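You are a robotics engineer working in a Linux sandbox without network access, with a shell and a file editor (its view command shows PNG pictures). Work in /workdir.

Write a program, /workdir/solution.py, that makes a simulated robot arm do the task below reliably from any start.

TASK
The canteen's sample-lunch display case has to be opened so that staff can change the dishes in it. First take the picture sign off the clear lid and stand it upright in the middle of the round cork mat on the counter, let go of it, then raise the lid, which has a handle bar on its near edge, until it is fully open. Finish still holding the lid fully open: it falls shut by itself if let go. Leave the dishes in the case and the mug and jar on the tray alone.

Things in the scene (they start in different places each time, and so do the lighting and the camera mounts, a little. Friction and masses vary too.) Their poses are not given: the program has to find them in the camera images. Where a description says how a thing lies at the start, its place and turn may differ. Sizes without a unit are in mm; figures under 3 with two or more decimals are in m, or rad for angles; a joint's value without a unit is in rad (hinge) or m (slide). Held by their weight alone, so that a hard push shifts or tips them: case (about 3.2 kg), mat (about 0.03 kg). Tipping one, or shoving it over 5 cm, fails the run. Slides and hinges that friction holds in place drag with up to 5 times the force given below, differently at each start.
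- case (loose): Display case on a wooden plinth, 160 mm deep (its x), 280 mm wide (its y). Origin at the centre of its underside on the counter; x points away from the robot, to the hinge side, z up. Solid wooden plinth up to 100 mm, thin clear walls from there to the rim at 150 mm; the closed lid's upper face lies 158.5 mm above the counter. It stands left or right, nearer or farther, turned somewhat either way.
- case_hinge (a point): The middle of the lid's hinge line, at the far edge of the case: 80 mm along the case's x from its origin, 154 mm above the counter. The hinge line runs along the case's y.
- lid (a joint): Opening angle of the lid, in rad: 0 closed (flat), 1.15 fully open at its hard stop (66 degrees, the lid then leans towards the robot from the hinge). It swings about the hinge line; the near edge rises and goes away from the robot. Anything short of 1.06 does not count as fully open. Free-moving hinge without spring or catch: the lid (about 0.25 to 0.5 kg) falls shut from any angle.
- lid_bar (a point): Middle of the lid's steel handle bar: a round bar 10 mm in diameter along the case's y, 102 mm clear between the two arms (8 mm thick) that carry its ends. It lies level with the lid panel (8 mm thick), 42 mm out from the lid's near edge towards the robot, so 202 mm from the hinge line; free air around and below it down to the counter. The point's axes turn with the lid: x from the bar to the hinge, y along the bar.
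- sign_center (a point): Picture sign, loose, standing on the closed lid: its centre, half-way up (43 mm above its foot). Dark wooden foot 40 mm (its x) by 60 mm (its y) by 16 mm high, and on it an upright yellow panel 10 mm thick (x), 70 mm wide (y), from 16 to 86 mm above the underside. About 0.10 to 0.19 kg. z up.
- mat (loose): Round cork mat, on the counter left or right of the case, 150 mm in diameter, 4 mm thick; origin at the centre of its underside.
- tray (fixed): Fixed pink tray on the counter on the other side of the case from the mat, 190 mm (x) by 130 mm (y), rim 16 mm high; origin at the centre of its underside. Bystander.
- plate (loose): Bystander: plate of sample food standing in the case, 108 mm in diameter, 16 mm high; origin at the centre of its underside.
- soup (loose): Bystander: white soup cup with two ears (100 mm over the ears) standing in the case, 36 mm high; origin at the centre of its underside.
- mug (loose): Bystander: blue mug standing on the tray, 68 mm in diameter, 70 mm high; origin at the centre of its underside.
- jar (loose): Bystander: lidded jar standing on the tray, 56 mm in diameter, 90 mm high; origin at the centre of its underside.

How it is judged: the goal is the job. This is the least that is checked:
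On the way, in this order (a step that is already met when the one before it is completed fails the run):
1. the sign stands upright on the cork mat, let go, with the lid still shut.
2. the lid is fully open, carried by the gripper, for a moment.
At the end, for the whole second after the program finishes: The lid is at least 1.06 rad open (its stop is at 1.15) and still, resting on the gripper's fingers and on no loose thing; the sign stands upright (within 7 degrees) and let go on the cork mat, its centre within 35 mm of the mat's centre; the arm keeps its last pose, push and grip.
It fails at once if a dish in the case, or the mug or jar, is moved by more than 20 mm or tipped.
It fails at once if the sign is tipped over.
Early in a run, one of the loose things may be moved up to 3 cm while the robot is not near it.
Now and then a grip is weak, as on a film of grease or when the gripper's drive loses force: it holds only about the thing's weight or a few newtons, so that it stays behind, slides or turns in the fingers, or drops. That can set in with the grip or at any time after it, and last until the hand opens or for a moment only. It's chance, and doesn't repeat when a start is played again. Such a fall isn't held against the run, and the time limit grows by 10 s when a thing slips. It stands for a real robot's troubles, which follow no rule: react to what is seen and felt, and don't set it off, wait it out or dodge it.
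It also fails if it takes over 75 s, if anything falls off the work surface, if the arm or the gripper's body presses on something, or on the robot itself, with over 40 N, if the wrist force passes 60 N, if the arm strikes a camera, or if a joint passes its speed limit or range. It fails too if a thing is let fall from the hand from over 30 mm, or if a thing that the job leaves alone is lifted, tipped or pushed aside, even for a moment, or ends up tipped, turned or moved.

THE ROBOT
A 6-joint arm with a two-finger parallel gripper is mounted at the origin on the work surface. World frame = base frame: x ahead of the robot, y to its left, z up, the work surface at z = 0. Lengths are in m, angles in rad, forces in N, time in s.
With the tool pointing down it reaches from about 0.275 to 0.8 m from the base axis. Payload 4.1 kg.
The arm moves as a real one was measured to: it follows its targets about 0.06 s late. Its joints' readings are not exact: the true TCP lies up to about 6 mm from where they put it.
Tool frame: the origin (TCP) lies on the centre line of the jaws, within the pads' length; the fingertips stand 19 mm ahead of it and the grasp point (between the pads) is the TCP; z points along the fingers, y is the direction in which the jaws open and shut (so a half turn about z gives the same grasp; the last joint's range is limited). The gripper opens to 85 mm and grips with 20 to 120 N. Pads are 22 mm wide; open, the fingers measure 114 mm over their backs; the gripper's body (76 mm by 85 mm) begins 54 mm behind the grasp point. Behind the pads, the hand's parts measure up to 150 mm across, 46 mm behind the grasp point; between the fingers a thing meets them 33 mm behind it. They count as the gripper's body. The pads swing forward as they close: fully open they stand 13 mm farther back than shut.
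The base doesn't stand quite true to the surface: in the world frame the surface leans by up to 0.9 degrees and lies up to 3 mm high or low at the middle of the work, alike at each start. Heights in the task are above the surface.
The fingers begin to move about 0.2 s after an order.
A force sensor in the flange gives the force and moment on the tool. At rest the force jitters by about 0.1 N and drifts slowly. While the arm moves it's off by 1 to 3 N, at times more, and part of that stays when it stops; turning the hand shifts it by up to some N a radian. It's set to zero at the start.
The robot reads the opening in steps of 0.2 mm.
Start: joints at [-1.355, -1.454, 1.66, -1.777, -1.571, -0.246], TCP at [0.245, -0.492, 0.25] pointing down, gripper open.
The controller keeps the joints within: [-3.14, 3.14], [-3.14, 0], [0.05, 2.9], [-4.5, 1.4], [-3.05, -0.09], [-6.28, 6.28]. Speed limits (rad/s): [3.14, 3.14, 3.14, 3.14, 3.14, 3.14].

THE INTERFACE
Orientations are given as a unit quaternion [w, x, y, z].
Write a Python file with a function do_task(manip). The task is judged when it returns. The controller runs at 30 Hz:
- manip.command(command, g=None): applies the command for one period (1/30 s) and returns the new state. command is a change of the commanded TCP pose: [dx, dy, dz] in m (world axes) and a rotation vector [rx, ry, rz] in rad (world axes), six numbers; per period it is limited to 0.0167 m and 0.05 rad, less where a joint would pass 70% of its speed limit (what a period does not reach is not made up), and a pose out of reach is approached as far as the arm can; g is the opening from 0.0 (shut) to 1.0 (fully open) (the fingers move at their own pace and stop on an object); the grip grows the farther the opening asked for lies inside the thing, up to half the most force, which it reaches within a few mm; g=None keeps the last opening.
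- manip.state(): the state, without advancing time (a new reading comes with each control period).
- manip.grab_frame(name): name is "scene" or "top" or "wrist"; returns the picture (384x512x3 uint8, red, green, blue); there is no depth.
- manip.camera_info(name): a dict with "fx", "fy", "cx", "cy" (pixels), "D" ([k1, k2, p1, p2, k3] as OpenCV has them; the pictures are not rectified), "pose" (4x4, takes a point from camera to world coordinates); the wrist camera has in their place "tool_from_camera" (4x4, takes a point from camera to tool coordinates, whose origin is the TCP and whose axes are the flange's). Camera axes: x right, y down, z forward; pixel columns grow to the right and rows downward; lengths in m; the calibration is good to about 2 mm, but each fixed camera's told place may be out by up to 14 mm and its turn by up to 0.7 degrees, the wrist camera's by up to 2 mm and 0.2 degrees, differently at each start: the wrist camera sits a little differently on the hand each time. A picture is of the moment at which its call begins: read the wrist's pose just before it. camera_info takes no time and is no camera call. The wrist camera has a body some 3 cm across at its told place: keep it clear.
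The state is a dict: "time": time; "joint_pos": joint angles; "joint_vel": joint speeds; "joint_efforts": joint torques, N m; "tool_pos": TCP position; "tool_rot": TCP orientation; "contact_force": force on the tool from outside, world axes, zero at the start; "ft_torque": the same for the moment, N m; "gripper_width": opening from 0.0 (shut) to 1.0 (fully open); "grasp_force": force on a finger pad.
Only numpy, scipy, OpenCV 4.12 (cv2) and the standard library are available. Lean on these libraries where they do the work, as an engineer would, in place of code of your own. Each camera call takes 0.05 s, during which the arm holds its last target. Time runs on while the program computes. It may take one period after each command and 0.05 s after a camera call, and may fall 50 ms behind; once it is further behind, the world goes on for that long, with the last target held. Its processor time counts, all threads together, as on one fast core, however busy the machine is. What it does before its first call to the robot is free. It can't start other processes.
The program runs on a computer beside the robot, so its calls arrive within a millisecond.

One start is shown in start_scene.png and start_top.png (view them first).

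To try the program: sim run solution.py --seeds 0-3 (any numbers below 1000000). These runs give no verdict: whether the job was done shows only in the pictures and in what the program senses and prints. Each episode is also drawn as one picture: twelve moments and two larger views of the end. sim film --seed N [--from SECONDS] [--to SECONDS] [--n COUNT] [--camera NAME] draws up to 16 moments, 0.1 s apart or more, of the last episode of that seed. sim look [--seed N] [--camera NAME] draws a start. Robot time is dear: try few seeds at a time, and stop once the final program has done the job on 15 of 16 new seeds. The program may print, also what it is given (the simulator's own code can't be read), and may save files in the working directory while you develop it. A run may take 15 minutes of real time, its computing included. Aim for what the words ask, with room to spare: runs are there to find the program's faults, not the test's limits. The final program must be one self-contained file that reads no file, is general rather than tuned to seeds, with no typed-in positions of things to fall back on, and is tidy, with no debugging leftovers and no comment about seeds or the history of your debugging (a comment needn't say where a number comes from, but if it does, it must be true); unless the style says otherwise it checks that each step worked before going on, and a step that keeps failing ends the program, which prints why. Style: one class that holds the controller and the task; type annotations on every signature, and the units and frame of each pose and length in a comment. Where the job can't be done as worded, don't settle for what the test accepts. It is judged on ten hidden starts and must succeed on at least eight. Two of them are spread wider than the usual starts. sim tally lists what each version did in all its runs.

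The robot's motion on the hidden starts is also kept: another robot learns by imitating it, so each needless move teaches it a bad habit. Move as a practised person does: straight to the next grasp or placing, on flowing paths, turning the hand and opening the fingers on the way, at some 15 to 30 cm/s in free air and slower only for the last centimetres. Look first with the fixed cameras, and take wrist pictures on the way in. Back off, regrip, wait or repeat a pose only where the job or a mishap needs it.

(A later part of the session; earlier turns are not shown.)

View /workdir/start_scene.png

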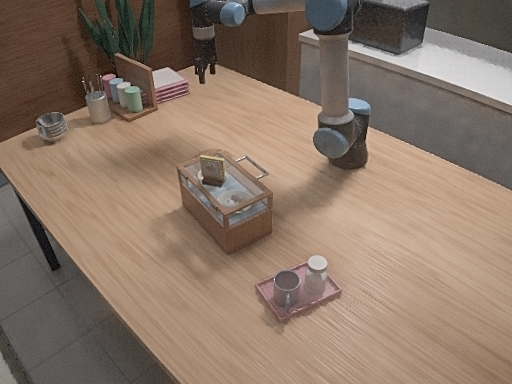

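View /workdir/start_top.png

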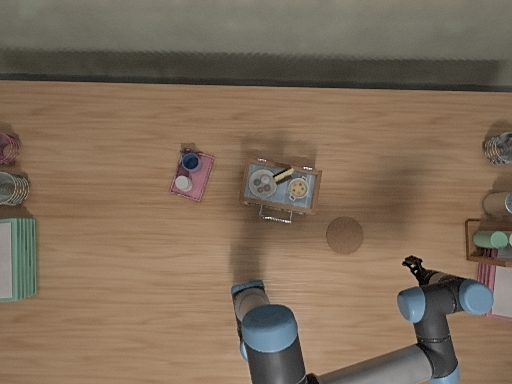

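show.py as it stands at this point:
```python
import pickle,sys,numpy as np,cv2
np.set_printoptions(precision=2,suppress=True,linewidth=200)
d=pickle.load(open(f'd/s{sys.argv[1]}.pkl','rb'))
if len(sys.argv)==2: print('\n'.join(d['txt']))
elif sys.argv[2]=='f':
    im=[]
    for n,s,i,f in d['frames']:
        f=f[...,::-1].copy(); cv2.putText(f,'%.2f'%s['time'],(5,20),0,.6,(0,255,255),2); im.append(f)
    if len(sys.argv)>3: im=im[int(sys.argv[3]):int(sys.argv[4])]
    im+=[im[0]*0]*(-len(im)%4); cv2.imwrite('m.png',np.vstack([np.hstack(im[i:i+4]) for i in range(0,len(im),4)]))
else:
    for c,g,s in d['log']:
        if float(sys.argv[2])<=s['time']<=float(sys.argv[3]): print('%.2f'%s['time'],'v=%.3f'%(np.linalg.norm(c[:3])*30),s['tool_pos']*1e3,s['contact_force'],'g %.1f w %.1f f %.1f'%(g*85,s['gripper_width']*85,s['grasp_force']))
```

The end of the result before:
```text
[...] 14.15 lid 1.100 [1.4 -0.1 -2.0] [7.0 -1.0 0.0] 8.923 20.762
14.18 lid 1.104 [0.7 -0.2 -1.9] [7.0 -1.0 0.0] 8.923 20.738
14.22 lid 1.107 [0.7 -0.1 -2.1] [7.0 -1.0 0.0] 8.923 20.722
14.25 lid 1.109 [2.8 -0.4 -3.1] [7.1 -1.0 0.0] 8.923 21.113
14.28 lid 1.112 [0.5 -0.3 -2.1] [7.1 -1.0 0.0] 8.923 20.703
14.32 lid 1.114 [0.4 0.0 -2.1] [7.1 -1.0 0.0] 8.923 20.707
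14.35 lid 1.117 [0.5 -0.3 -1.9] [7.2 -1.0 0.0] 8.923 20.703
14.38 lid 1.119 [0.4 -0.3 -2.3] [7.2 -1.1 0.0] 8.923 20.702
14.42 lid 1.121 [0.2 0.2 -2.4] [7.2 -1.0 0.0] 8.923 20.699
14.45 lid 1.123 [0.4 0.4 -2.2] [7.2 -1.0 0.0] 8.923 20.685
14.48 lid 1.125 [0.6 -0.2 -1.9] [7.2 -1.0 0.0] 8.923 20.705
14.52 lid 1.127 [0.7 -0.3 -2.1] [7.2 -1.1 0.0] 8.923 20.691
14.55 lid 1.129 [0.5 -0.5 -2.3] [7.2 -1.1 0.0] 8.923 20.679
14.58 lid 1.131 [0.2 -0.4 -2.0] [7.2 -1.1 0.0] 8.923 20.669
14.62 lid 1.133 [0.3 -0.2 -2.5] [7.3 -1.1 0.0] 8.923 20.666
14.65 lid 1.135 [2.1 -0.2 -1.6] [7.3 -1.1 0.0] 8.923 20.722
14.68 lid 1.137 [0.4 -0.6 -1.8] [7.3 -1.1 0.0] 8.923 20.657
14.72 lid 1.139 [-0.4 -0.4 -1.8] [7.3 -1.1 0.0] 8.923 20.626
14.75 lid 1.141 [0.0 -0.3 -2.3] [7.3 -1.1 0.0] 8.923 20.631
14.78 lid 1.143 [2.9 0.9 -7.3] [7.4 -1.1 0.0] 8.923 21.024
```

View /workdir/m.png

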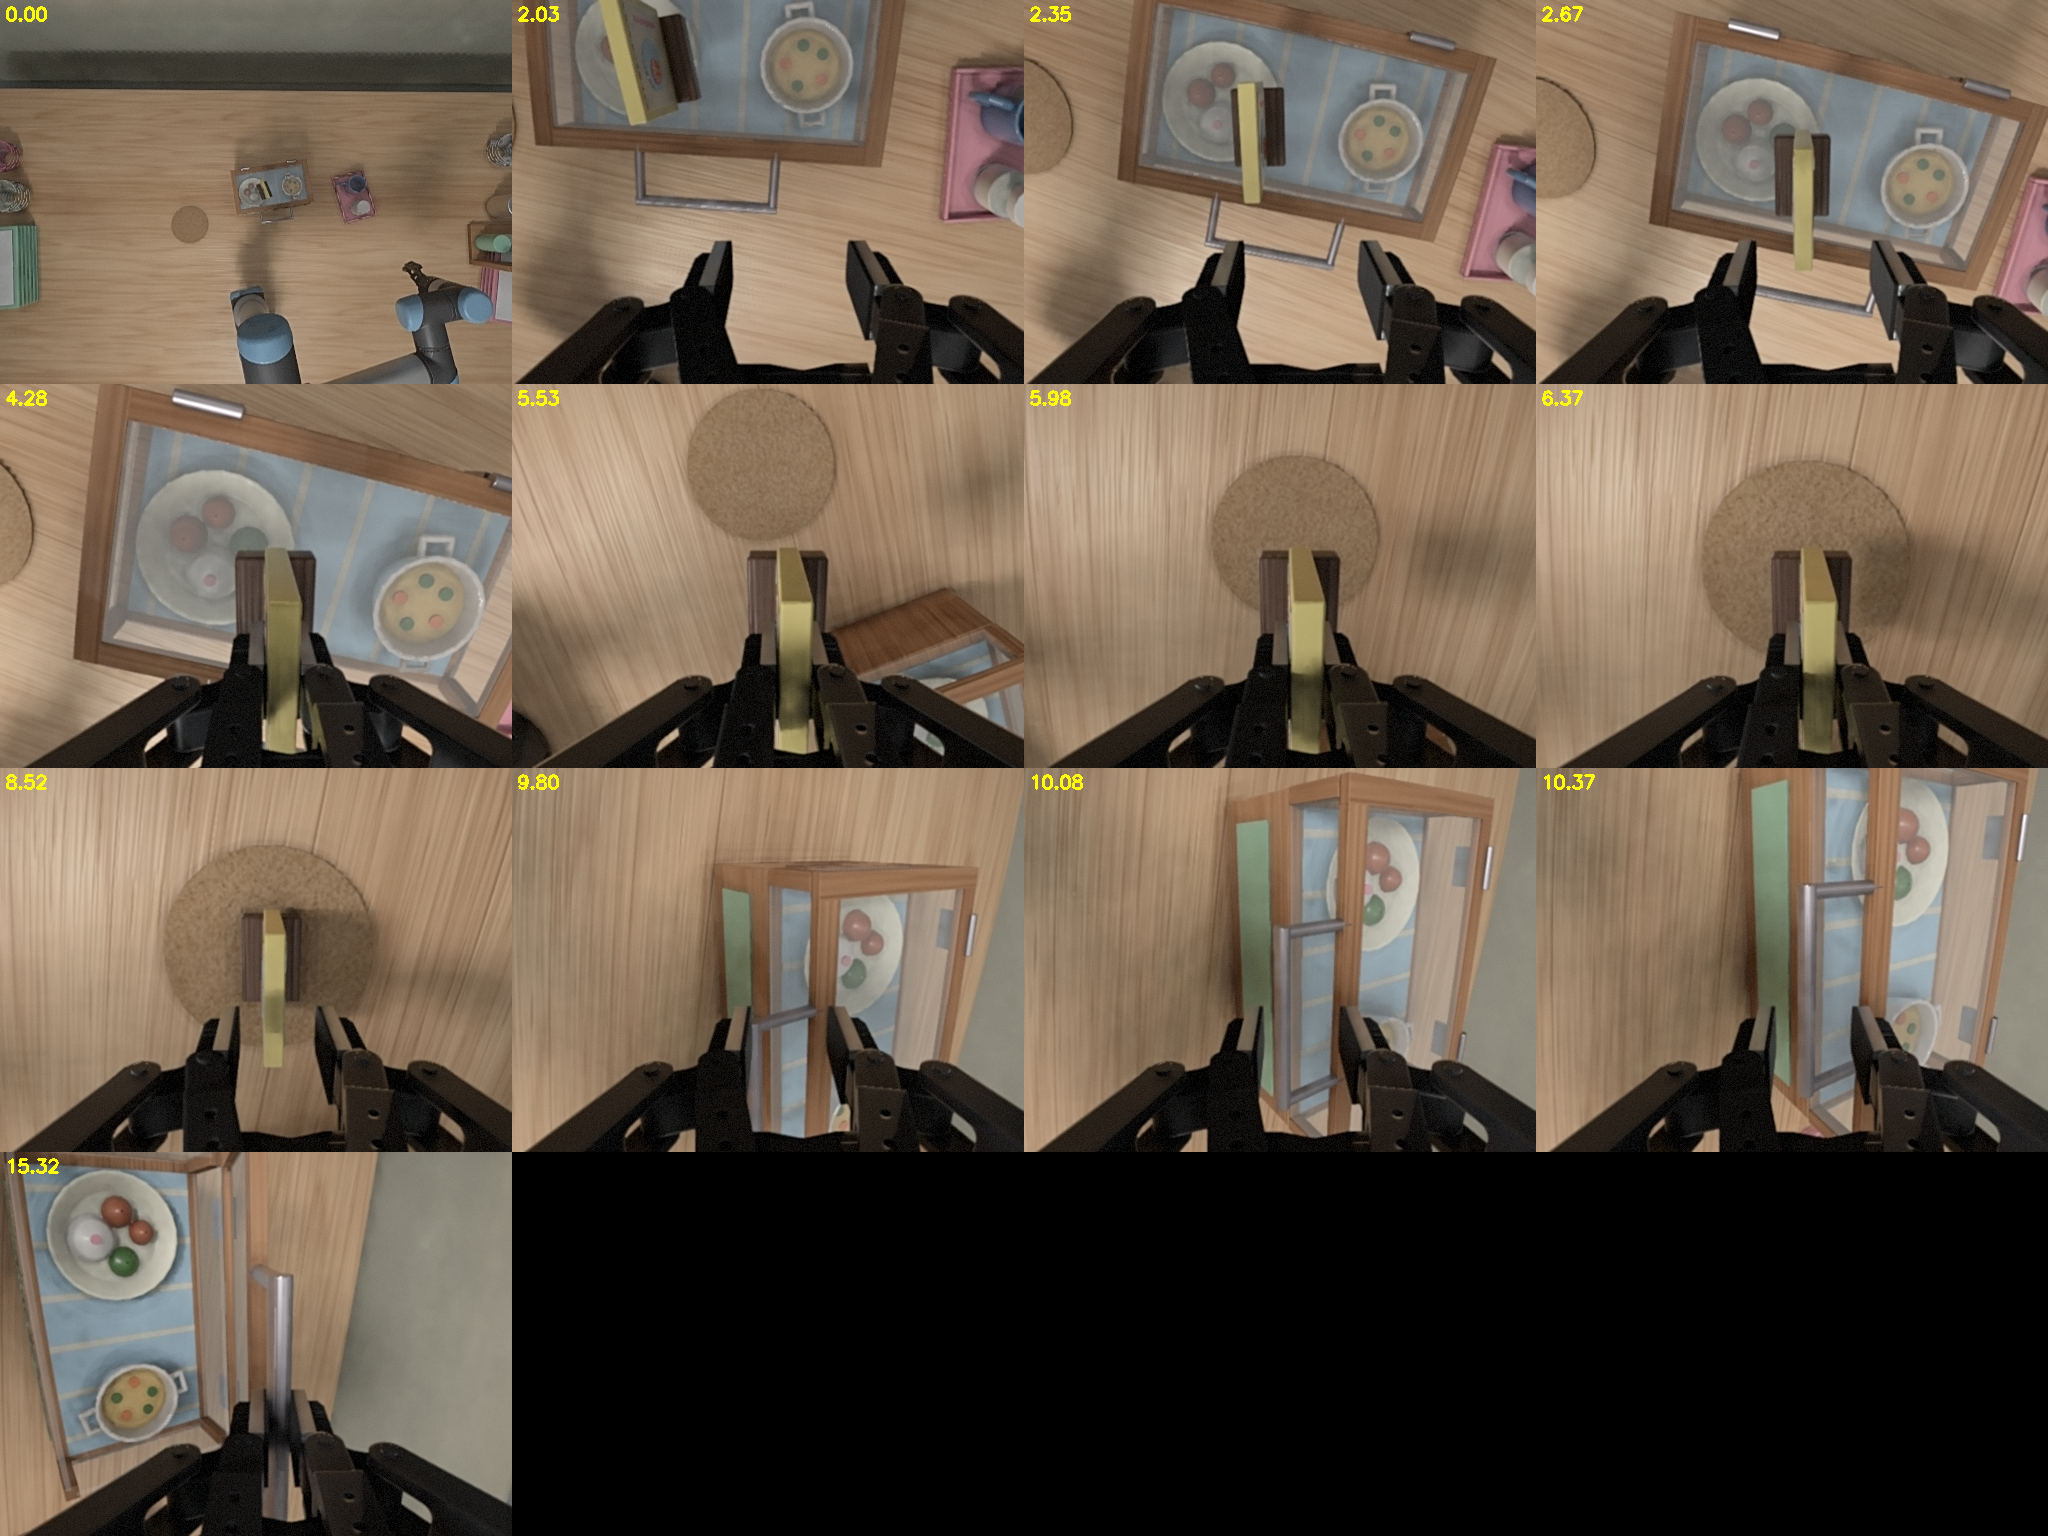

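```bash
cd /workdir; python3 show.py 6 3.0 4.7; echo; python3 show.py 6 6.5 8.4; echo; python3 show.py 6 10.6 12; echo;  python3 show.py 6 14.7 16
```

View /workdir/pics/film_5_6.png

```text
3.02 v=0.106 [539.92 -17.67 256.72] [-5.45 -1.68 -0.29] g 48.0 w 48.0 f 0.0
3.05 v=0.099 [539.99 -17.68 253.08] [-4.97 -1.46  0.31] g 48.0 w 48.0 f 0.0
3.08 v=0.093 [540.05 -17.7  249.67] [-4.77 -1.5  -0.12] g 48.0 w 48.0 f 0.0
3.12 v=0.087 [540.09 -17.7  246.5 ] [-5.01 -1.6   0.45] g 48.0 w 48.0 f 0.0
3.15 v=0.081 [540.11 -17.73 243.5 ] [-5.12 -0.93  0.45] g 48.0 w 48.0 f 0.0
3.18 v=0.076 [540.16 -17.71 240.73] [-4.61 -1.13  0.97] g 48.0 w 48.0 f 0.0
3.22 v=0.071 [540.17 -17.77 238.12] [-4.54 -1.6   0.82] g 48.0 w 48.0 f 0.0
3.25 v=0.067 [540.18 -17.74 235.68] [-5.19 -1.66  0.27] g 48.0 w 48.0 f 0.0
3.28 v=0.062 [540.21 -17.75 233.42] [-5.1  -2.19  0.1 ] g 48.0 w 48.0 f 0.0
3.32 v=0.058 [540.2  -17.74 231.25] [-4.92 -1.88  0.08] g 48.0 w 48.0 f 0.0
3.35 v=0.054 [540.23 -17.74 229.29] [-4.93 -1.52  0.37] g 48.0 w 48.0 f 0.0
3.38 v=0.051 [540.22 -17.73 227.39] [-5.25 -2.08  0.13] g 48.0 w 48.0 f 0.0
3.42 v=0.044 [540.23 -17.72 225.68] [-5.25 -1.57  0.51] g 48.0 w 48.0 f 0.0
3.45 v=0.037 [540.21 -17.74 224.09] [-5.13 -1.8   0.38] g 0.0 w 48.0 f 0.0
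3.48 v=0.027 [540.21 -17.75 222.72] [-4.97 -1.85 -0.01] g 0.0 w 48.0 f 0.0
3.52 v=0.018 [540.26 -17.76 221.75] [-4.64 -2.31 -0.36] g 0.0 w 48.0 f 0.0
3.55 v=0.009 [540.21 -17.75 220.97] [-4.9  -2.4  -0.44] g 0.0 w 48.0 f 0.0
3.58 v=0.004 [540.19 -17.74 220.51] [-5.17 -2.15  0.07] g 0.0 w 48.0 f 0.0
3.62 v=0.000 [540.2  -17.75 220.31] [-5.03 -2.06  0.06] g 0.0 w 48.0 f 0.0
3.65 v=0.000 [540.23 -17.75 220.28] [-4.88 -2.13 -0.17] g 0.0 w 44.5 f 0.0
3.68 v=0.000 [540.24 -17.78 220.29] [-5.23 -2.    0.1 ] g 0.0 w 39.7 f 0.0
3.72 v=0.000 [540.25 -17.75 220.31] [-5.26 -2.01 -0.12] g 0.0 w 34.7 f 0.0
3.75 v=0.000 [540.26 -17.76 220.33] [-4.93 -2.17 -0.05] g 0.0 w 29.9 f 0.0
3.78 v=0.000 [540.26 -17.77 220.34] [-5.22 -2.08 -0.07] g 0.0 w 24.8 f 0.0
3.82 v=0.000 [540.27 -17.78 220.34] [-5.15 -2.1   0.12] g 0.0 w 19.8 f 0.0
3.85 v=0.000 [540.25 -17.76 220.33] [-5.17 -2.   -0.09] g 0.0 w 14.9 f 0.0
3.88 v=0.000 [540.26 -17.74 220.35] [-5.52  0.05  0.89] g 0.0 w 9.9 f 2.0
3.92 v=0.000 [540.29 -17.79 220.36] [-4.83 -2.08  0.09] g 0.0 w 9.1 f 58.3
3.95 v=0.000 [540.29 -17.81 220.39] [-5.1  -2.15  0.34] g 0.0 w 9.1 f 58.3
3.98 v=0.000 [540.29 -17.82 220.4 ] [-4.94 -2.17  0.11] g 0.0 w 9.1 f 58.3
4.02 v=0.000 [540.3  -17.79 220.41] [-4.8  -2.13  0.24] g 0.0 w 9.1 f 58.3
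4.05 v=0.004 [540.28 -17.78 220.4 ] [-4.68 -2.13 -0.27] g 0.0 w 9.1 f 58.3
4.08 v=0.010 [540.25 -17.79 220.44] [-5.11 -1.98 -1.38] g 0.0 w 9.1 f 58.3
4.12 v=0.021 [540.16 -17.75 220.56] [-5.08 -1.89 -2.15] g 0.0 w 9.1 f 58.3
4.15 v=0.037 [540.12 -17.74 221.07] [-4.73 -1.95 -2.67] g 0.0 w 9.1 f 58.3
4.18 v=0.058 [540.08 -17.72 222.04] [-4.87 -1.75 -2.64] g 0.0 w 9.1 f 58.3
4.22 v=0.080 [540.05 -17.69 223.64] [-4.89 -1.71 -2.77] g 0.0 w 9.1 f 58.3
4.25 v=0.105 [540.03 -17.7  225.94] [-4.68 -1.62 -3.07] g 0.0 w 9.1 f 58.3
4.28 v=0.123 [540.02 -17.71 229.01] [-4.84 -1.09 -3.09] g 0.0 w 9.1 f 58.3
4.37 v=0.133 [540.35 -17.76 235.36] [-4.38 -1.52 -3.82] g 0.0 w 9.1 f 58.3
4.40 v=0.136 [539.97 -17.54 237.67] [-4.75 -1.51 -4.4 ] g 0.0 w 9.1 f 58.3
4.43 v=0.133 [539.72 -17.09 241.46] [-4.8  -2.07 -2.22] g 0.0 w 9.1 f 58.3
4.47 v=0.126 [539.41 -16.16 245.76] [-4.8  -2.96 -1.66] g 0.0 w 9.1 f 58.3
4.50 v=0.121 [538.83 -14.65 249.8 ] [-4.49 -3.53 -1.12] g 0.0 w 9.1 f 58.3
4.53 v=0.122 [537.92 -12.49 253.21] [-5.44 -3.06 -0.91] g 0.0 w 9.1 f 58.3
4.57 v=0.131 [536.73  -9.7  255.96] [-4.48 -3.25 -0.51] g 0.0 w 9.1 f 58.3
4.60 v=0.145 [535.24  -6.32 258.  ] [-5.01 -3.63 -0.6 ] g 0.0 w 9.1 f 58.3
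4.63 v=0.164 [533.45  -2.28 259.32] [-5.15 -3.1  -0.55] g 0.0 w 9.1 f 58.3
4.67 v=0.185 [531.37   2.44 260.05] [-4.73 -3.79 -0.11] g 0.0 w 9.1 f 58.3
4.70 v=0.209 [528.98   7.79 260.26] [-4.95 -3.48 -0.56] g 0.0 w 9.1 f 58.3

6.52 v=0.121 [440.36 275.7  112.98] [-4.39 -6.3  -1.42] g 0.0 w 9.1 f 58.4
6.55 v=0.113 [440.33 275.71 108.94] [-4.26 -7.03 -1.39] g 0.0 w 9.1 f 58.4
6.58 v=0.106 [440.28 275.73 105.  ] [-4.   -6.85 -2.05] g 0.0 w 9.1 f 58.4
6.62 v=0.099 [440.26 275.75 101.28] [-3.98 -7.31 -2.47] g 0.0 w 9.1 f 58.4
6.65 v=0.092 [440.28 275.77  97.84] [-4.76 -6.63 -2.39] g 0.0 w 9.1 f 58.4
6.68 v=0.086 [440.28 275.79  94.65] [-3.59 -6.47 -1.97] g 0.0 w 9.1 f 58.4
6.72 v=0.080 [440.28 275.81  91.65] [-3.74 -6.13 -1.65] g 0.0 w 9.1 f 58.4
6.75 v=0.075 [440.3  275.82  88.9 ] [-3.88 -5.88 -2.07] g 0.0 w 9.1 f 58.4
6.78 v=0.070 [440.34 275.84  86.36] [-3.94 -5.98 -1.15] g 0.0 w 9.1 f 58.4
6.82 v=0.065 [440.33 275.87  83.96] [-3.73 -6.41 -1.32] g 0.0 w 9.1 f 58.4
6.85 v=0.061 [440.35 275.87  81.73] [-4.   -6.23 -1.43] g 0.0 w 9.1 f 58.4
6.88 v=0.057 [440.33 275.88  79.65] [-3.98 -6.73 -1.64] g 0.0 w 9.1 f 58.4
6.92 v=0.053 [440.35 275.88  77.7 ] [-4.23 -6.83 -1.38] g 0.0 w 9.1 f 58.4
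6.95 v=0.048 [440.34 275.9   75.91] [-3.99 -6.21 -1.15] g 0.0 w 9.1 f 58.4
6.98 v=0.041 [440.37 275.91  74.31] [-3.81 -6.51 -1.52] g 0.0 w 9.1 f 58.4
7.02 v=0.032 [440.41 275.9   72.91] [-4.41 -6.44 -1.5 ] g 0.0 w 9.1 f 58.4
7.05 v=0.022 [440.35 275.89  71.65] [-4.52 -6.11 -1.76] g 0.0 w 9.1 f 58.4
7.08 v=0.013 [440.32 275.87  70.73] [-4.47 -6.52 -1.88] g 0.0 w 9.1 f 58.4
7.12 v=0.005 [440.3  275.87  70.15] [-4.26 -6.17 -1.81] g 0.0 w 9.1 f 58.4
7.15 v=0.002 [440.3  275.87  69.85] [-4.07 -6.64 -1.64] g 0.0 w 9.1 f 58.4
7.18 v=0.012 [440.35 275.89  69.72] [-3.92 -6.66 -1.27] g 0.0 w 9.1 f 58.4
7.22 v=0.012 [440.42 275.88  69.53] [-4.12 -6.58 -1.2 ] g 0.0 w 9.1 f 58.4
7.25 v=0.012 [440.43 275.88  69.2 ] [-4.1  -6.5  -1.51] g 0.0 w 9.1 f 58.4
7.28 v=0.012 [440.41 275.91  68.8 ] [-3.86 -6.79 -1.18] g 0.0 w 9.1 f 58.4
7.32 v=0.012 [440.4  275.92  68.42] [-4.3  -6.11 -1.03] g 0.0 w 9.1 f 58.4
7.35 v=0.012 [440.42 275.9   68.02] [-4.33 -6.45 -1.2 ] g 0.0 w 9.1 f 58.4
7.38 v=0.012 [440.4  275.9   67.59] [-3.84 -6.61 -1.2 ] g 0.0 w 9.1 f 58.4
7.42 v=0.012 [440.4  275.93  67.2 ] [-3.84 -6.24 -1.24] g 0.0 w 9.1 f 58.4
7.45 v=0.012 [440.4  275.9   66.81] [-4.09 -6.41 -1.32] g 0.0 w 9.1 f 58.4
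7.48 v=0.012 [440.41 275.89  66.4 ] [-3.82 -7.02 -1.48] g 0.0 w 9.1 f 58.4
7.52 v=0.012 [440.41 275.9   66.01] [-3.82 -6.82 -1.56] g 0.0 w 9.1 f 58.4
7.55 v=0.012 [440.42 275.89  65.62] [-3.89 -6.8  -1.59] g 0.0 w 9.1 f 58.4
7.58 v=0.012 [440.4  275.9   65.18] [-3.97 -7.04 -1.43] g 0.0 w 9.1 f 58.4
7.62 v=0.012 [440.39 275.91  64.79] [-3.97 -6.73 -1.53] g 0.0 w 9.1 f 58.4
7.65 v=0.012 [440.38 275.91  64.38] [-4.97 -6.06  2.43] g 0.0 w 9.1 f 58.9
7.68 v=0.000 [440.5  276.    64.23] [-7.09 -6.1   9.67] g 32.0 w 9.1 f 59.9
7.72 v=0.000 [440.59 276.01  64.24] [-6.84 -6.55  8.92] g 32.0 w 9.1 f 59.8
7.75 v=0.000 [440.62 276.04  64.28] [-6.74 -6.52  7.8 ] g 32.0 w 9.1 f 59.7
7.78 v=0.000 [440.63 276.05  64.3 ] [-6.53 -6.23  7.29] g 32.0 w 9.1 f 59.7
7.82 v=0.000 [440.6  276.04  64.27] [-6.44 -6.51  7.03] g 32.0 w 9.1 f 59.7
7.85 v=0.000 [440.6  276.02  64.29] [-6.52 -6.36  6.95] g 32.0 w 9.1 f 59.7
7.88 v=0.000 [440.55 275.98  64.15] [-3.86 -6.33  0.62] g 32.0 w 12.7 f 0.0
7.92 v=0.000 [440.52 275.97  64.08] [-4.1  -6.48  0.33] g 32.0 w 17.5 f 0.0
7.95 v=0.000 [440.5  275.93  63.99] [-4.   -6.51  0.74] g 32.0 w 22.4 f 0.0
7.98 v=0.000 [440.52 275.95  64.  ] [-4.01 -6.44  0.64] g 32.0 w 27.3 f 0.0
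8.02 v=0.004 [440.48 275.95  63.99] [-3.94 -6.3   0.42] g 32.0 w 31.3 f 0.0
8.05 v=0.010 [440.48 275.93  64.05] [-3.98 -6.36  0.32] g 32.0 w 32.0 f 0.0
8.08 v=0.021 [440.45 275.92  64.29] [-4.04 -6.54 -0.06] g 32.0 w 32.0 f 0.0
8.12 v=0.037 [440.43 275.9   64.81] [-4.26 -6.59 -0.3 ] g 32.0 w 32.0 f 0.0
8.15 v=0.058 [440.4  275.9   65.84] [-4.4  -6.55 -0.36] g 32.0 w 32.0 f 0.0
8.18 v=0.080 [440.34 275.9   67.44] [-3.95 -6.59 -0.79] g 32.0 w 32.0 f 0.0
8.22 v=0.105 [440.32 275.88  69.77] [-4.01 -6.58 -1.08] g 32.0 w 32.0 f 0.0
8.25 v=0.128 [440.29 275.86  72.83] [-3.36 -6.19 -2.45] g 32.0 w 32.0 f 0.0
8.28 v=0.152 [440.28 275.84  76.74] [-4.46 -6.42 -1.41] g 32.0 w 32.0 f 0.0
8.32 v=0.175 [440.29 275.85  81.45] [-3.96 -6.65 -0.74] g 32.0 w 32.0 f 0.0
8.35 v=0.198 [440.29 275.85  86.93] [-3.98 -7.05 -0.52] g 32.0 w 32.0 f 0.0
8.38 v=0.222 [440.28 275.87  93.21] [-5.07 -7.12 -0.94] g 32.0 w 32.0 f 0.0

10.62 v=0.089 [421.67 -69.5  177.32] [-2.48 -6.71 -1.17] g 32.0 w 32.0 f 0.0
10.65 v=0.083 [423.4  -69.12 174.81] [-2.77 -7.22 -1.28] g 32.0 w 32.0 f 0.0
10.68 v=0.078 [425.01 -68.79 172.46] [-2.82 -6.75 -2.16] g 32.0 w 32.0 f 0.0
10.72 v=0.073 [426.52 -68.48 170.25] [-2.31 -6.96 -1.7 ] g 32.0 w 32.0 f 0.0
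10.75 v=0.068 [427.92 -68.2  168.17] [-3.05 -7.18 -1.69] g 32.0 w 32.0 f 0.0
10.78 v=0.064 [429.22 -67.93 166.23] [-2.66 -6.71 -1.48] g 32.0 w 32.0 f 0.0
10.82 v=0.059 [430.45 -67.68 164.45] [-2.31 -6.5  -1.37] g 32.0 w 32.0 f 0.0
10.85 v=0.056 [431.59 -67.46 162.78] [-2.45 -6.57 -0.96] g 32.0 w 32.0 f 0.0
10.88 v=0.052 [432.66 -67.28 161.2 ] [-2.84 -6.22 -1.32] g 32.0 w 32.0 f 0.0
10.92 v=0.047 [433.66 -67.08 159.75] [-2.95 -6.31 -1.  ] g 32.0 w 32.0 f 0.0
10.95 v=0.039 [434.56 -66.92 158.42] [-3.33 -6.5  -1.27] g 32.0 w 32.0 f 0.0
10.98 v=0.030 [435.34 -66.78 157.27] [-3.17 -6.22 -1.54] g 32.0 w 32.0 f 0.0
11.02 v=0.020 [435.96 -66.65 156.34] [-3.13 -6.15 -1.28] g 32.0 w 32.0 f 0.0
11.05 v=0.011 [436.39 -66.54 155.63] [-3.05 -6.31 -1.2 ] g 32.0 w 32.0 f 0.0
11.08 v=0.005 [436.68 -66.48 155.2 ] [-2.57 -6.42 -1.16] g 32.0 w 32.0 f 0.0
11.12 v=0.001 [436.84 -66.46 155.  ] [-2.6  -6.31 -1.12] g 32.0 w 32.0 f 0.0
11.15 v=0.000 [436.92 -66.46 154.96] [-2.7  -6.43 -1.31] g 32.0 w 32.0 f 0.0
11.18 v=0.000 [436.95 -66.46 154.98] [-2.79 -6.47 -1.28] g 32.0 w 32.0 f 0.0
11.22 v=0.000 [436.96 -66.47 154.98] [-2.68 -6.24 -0.95] g 32.0 w 32.0 f 0.0
11.25 v=0.000 [436.95 -66.45 154.99] [-2.9  -6.4  -1.16] g 8.5 w 32.0 f 0.0
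11.28 v=0.000 [436.94 -66.48 154.99] [-2.94 -6.37 -1.01] g 8.5 w 32.0 f 0.0
11.32 v=0.000 [436.94 -66.49 155.01] [-2.72 -6.41 -1.19] g 8.5 w 32.0 f 0.0
11.35 v=0.000 [436.94 -66.49 155.01] [-2.72 -6.46 -1.09] g 8.5 w 32.0 f 0.0
11.38 v=0.000 [436.95 -66.5  155.02] [-2.73 -6.39 -0.89] g 8.5 w 32.0 f 0.0
11.42 v=0.000 [436.96 -66.5  155.04] [-2.61 -6.42 -1.13] g 8.5 w 32.0 f 0.0
11.45 v=0.000 [436.95 -66.51 155.03] [-2.72 -6.66 -1.24] g 8.5 w 28.4 f 0.0
11.48 v=0.000 [436.94 -66.47 155.01] [-2.65 -6.5  -1.06] g 8.5 w 23.7 f 0.0
11.52 v=0.000 [436.94 -66.49 155.02] [-2.71 -6.37 -1.07] g 8.5 w 18.8 f 0.0
11.55 v=0.000 [436.94 -66.52 155.03] [-2.68 -6.46 -0.94] g 8.5 w 13.8 f 0.0
11.58 v=0.000 [436.73 -66.57 154.77] [-15.36 -10.07  -5.82] g 8.5 w 9.4 f 7.3
11.62 v=0.000 [436.73 -66.52 154.73] [-5.08 -7.67 -2.75] g 8.5 w 8.9 f 21.6
11.65 v=0.000 [436.73 -66.55 154.72] [-5.63 -7.49 -2.71] g 8.5 w 8.9 f 22.1
11.68 v=0.000 [436.74 -66.54 154.72] [-5.56 -7.39 -2.68] g 8.5 w 8.9 f 22.1
11.72 v=0.000 [436.74 -66.53 154.73] [-5.59 -7.32 -2.59] g 8.5 w 8.9 f 22.1
11.75 v=0.000 [436.74 -66.55 154.74] [-5.66 -7.35 -2.43] g 8.5 w 8.9 f 22.1
11.78 v=0.000 [436.74 -66.55 154.73] [-5.6  -7.41 -2.48] g 8.5 w 8.9 f 22.1
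11.82 v=0.000 [436.74 -66.54 154.72] [-5.63 -7.55 -2.93] g 8.5 w 8.9 f 22.1
11.85 v=0.000 [436.74 -66.54 154.72] [-5.45 -7.32 -2.48] g 8.5 w 8.9 f 22.1
11.88 v=0.000 [436.74 -66.56 154.74] [-5.77 -7.25 -2.48] g 8.5 w 8.9 f 22.1
11.92 v=0.000 [436.74 -66.56 154.74] [-5.49 -7.45 -2.5 ] g 8.5 w 8.9 f 22.1
11.95 v=0.003 [436.72 -66.56 154.72] [-4.91 -7.5  -2.97] g 8.5 w 8.9 f 22.1
11.98 v=0.004 [436.69 -66.62 154.74] [-3.7  -7.62 -3.03] g 8.5 w 8.9 f 22.0

14.72 v=0.012 [549.28 -45.66 343.92] [-4.15 -7.04 -2.28] g 8.5 w 8.9 f 20.6
14.75 v=0.012 [549.64 -45.57 344.07] [-4.73 -7.05 -2.09] g 8.5 w 8.9 f 20.6
14.78 v=0.012 [549.96 -45.53 344.2 ] [-10.62  -6.94  -1.54] g 8.5 w 8.9 f 21.0
14.82 v=0.013 [550.24 -45.49 344.28] [-10.87  -7.28  -1.88] g 8.5 w 8.9 f 21.0
14.85 v=0.000 [550.51 -45.44 344.41] [-10.2   -7.28  -2.35] g 8.5 w 8.9 f 20.9
14.88 v=0.000 [550.65 -45.4  344.48] [-10.26  -7.31  -2.29] g 8.5 w 8.9 f 20.9
14.92 v=0.000 [550.68 -45.41 344.47] [-10.61  -7.53  -2.26] g 8.5 w 8.9 f 21.0
14.95 v=0.000 [550.68 -45.42 344.46] [-10.57  -7.38  -2.27] g 8.5 w 8.9 f 21.0
14.98 v=0.000 [550.67 -45.36 344.48] [-10.5   -7.27  -2.3 ] g 8.5 w 8.9 f 21.0
15.02 v=0.000 [550.68 -45.37 344.48] [-10.63  -6.94  -2.13] g 8.5 w 8.9 f 21.0
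15.05 v=0.000 [550.66 -45.39 344.49] [-10.53  -7.2   -2.24] g 8.5 w 8.9 f 21.0
15.08 v=0.000 [550.65 -45.37 344.46] [-10.51  -7.09  -2.09] g 8.5 w 8.9 f 21.0
15.12 v=0.000 [550.65 -45.38 344.49] [-10.5   -7.07  -2.26] g 8.5 w 8.9 f 21.0
15.15 v=0.000 [550.65 -45.38 344.46] [-10.51  -7.06  -2.18] g 8.5 w 8.9 f 21.0
15.18 v=0.000 [550.65 -45.37 344.48] [-10.58  -7.04  -2.36] g 8.5 w 8.9 f 21.0
15.22 v=0.000 [550.65 -45.37 344.47] [-10.36  -7.11  -2.22] g 8.5 w 8.9 f 21.0
15.25 v=0.000 [550.65 -45.38 344.47] [-10.49  -7.11  -2.18] g 8.5 w 8.9 f 21.0
15.28 v=0.000 [550.64 -45.37 344.46] [-10.57  -6.87  -2.25] g 8.5 w 8.9 f 21.0
15.32 v=0.000 [550.65 -45.38 344.45] [-10.43  -7.04  -2.13] g 8.5 w 8.9 f 21.0
```

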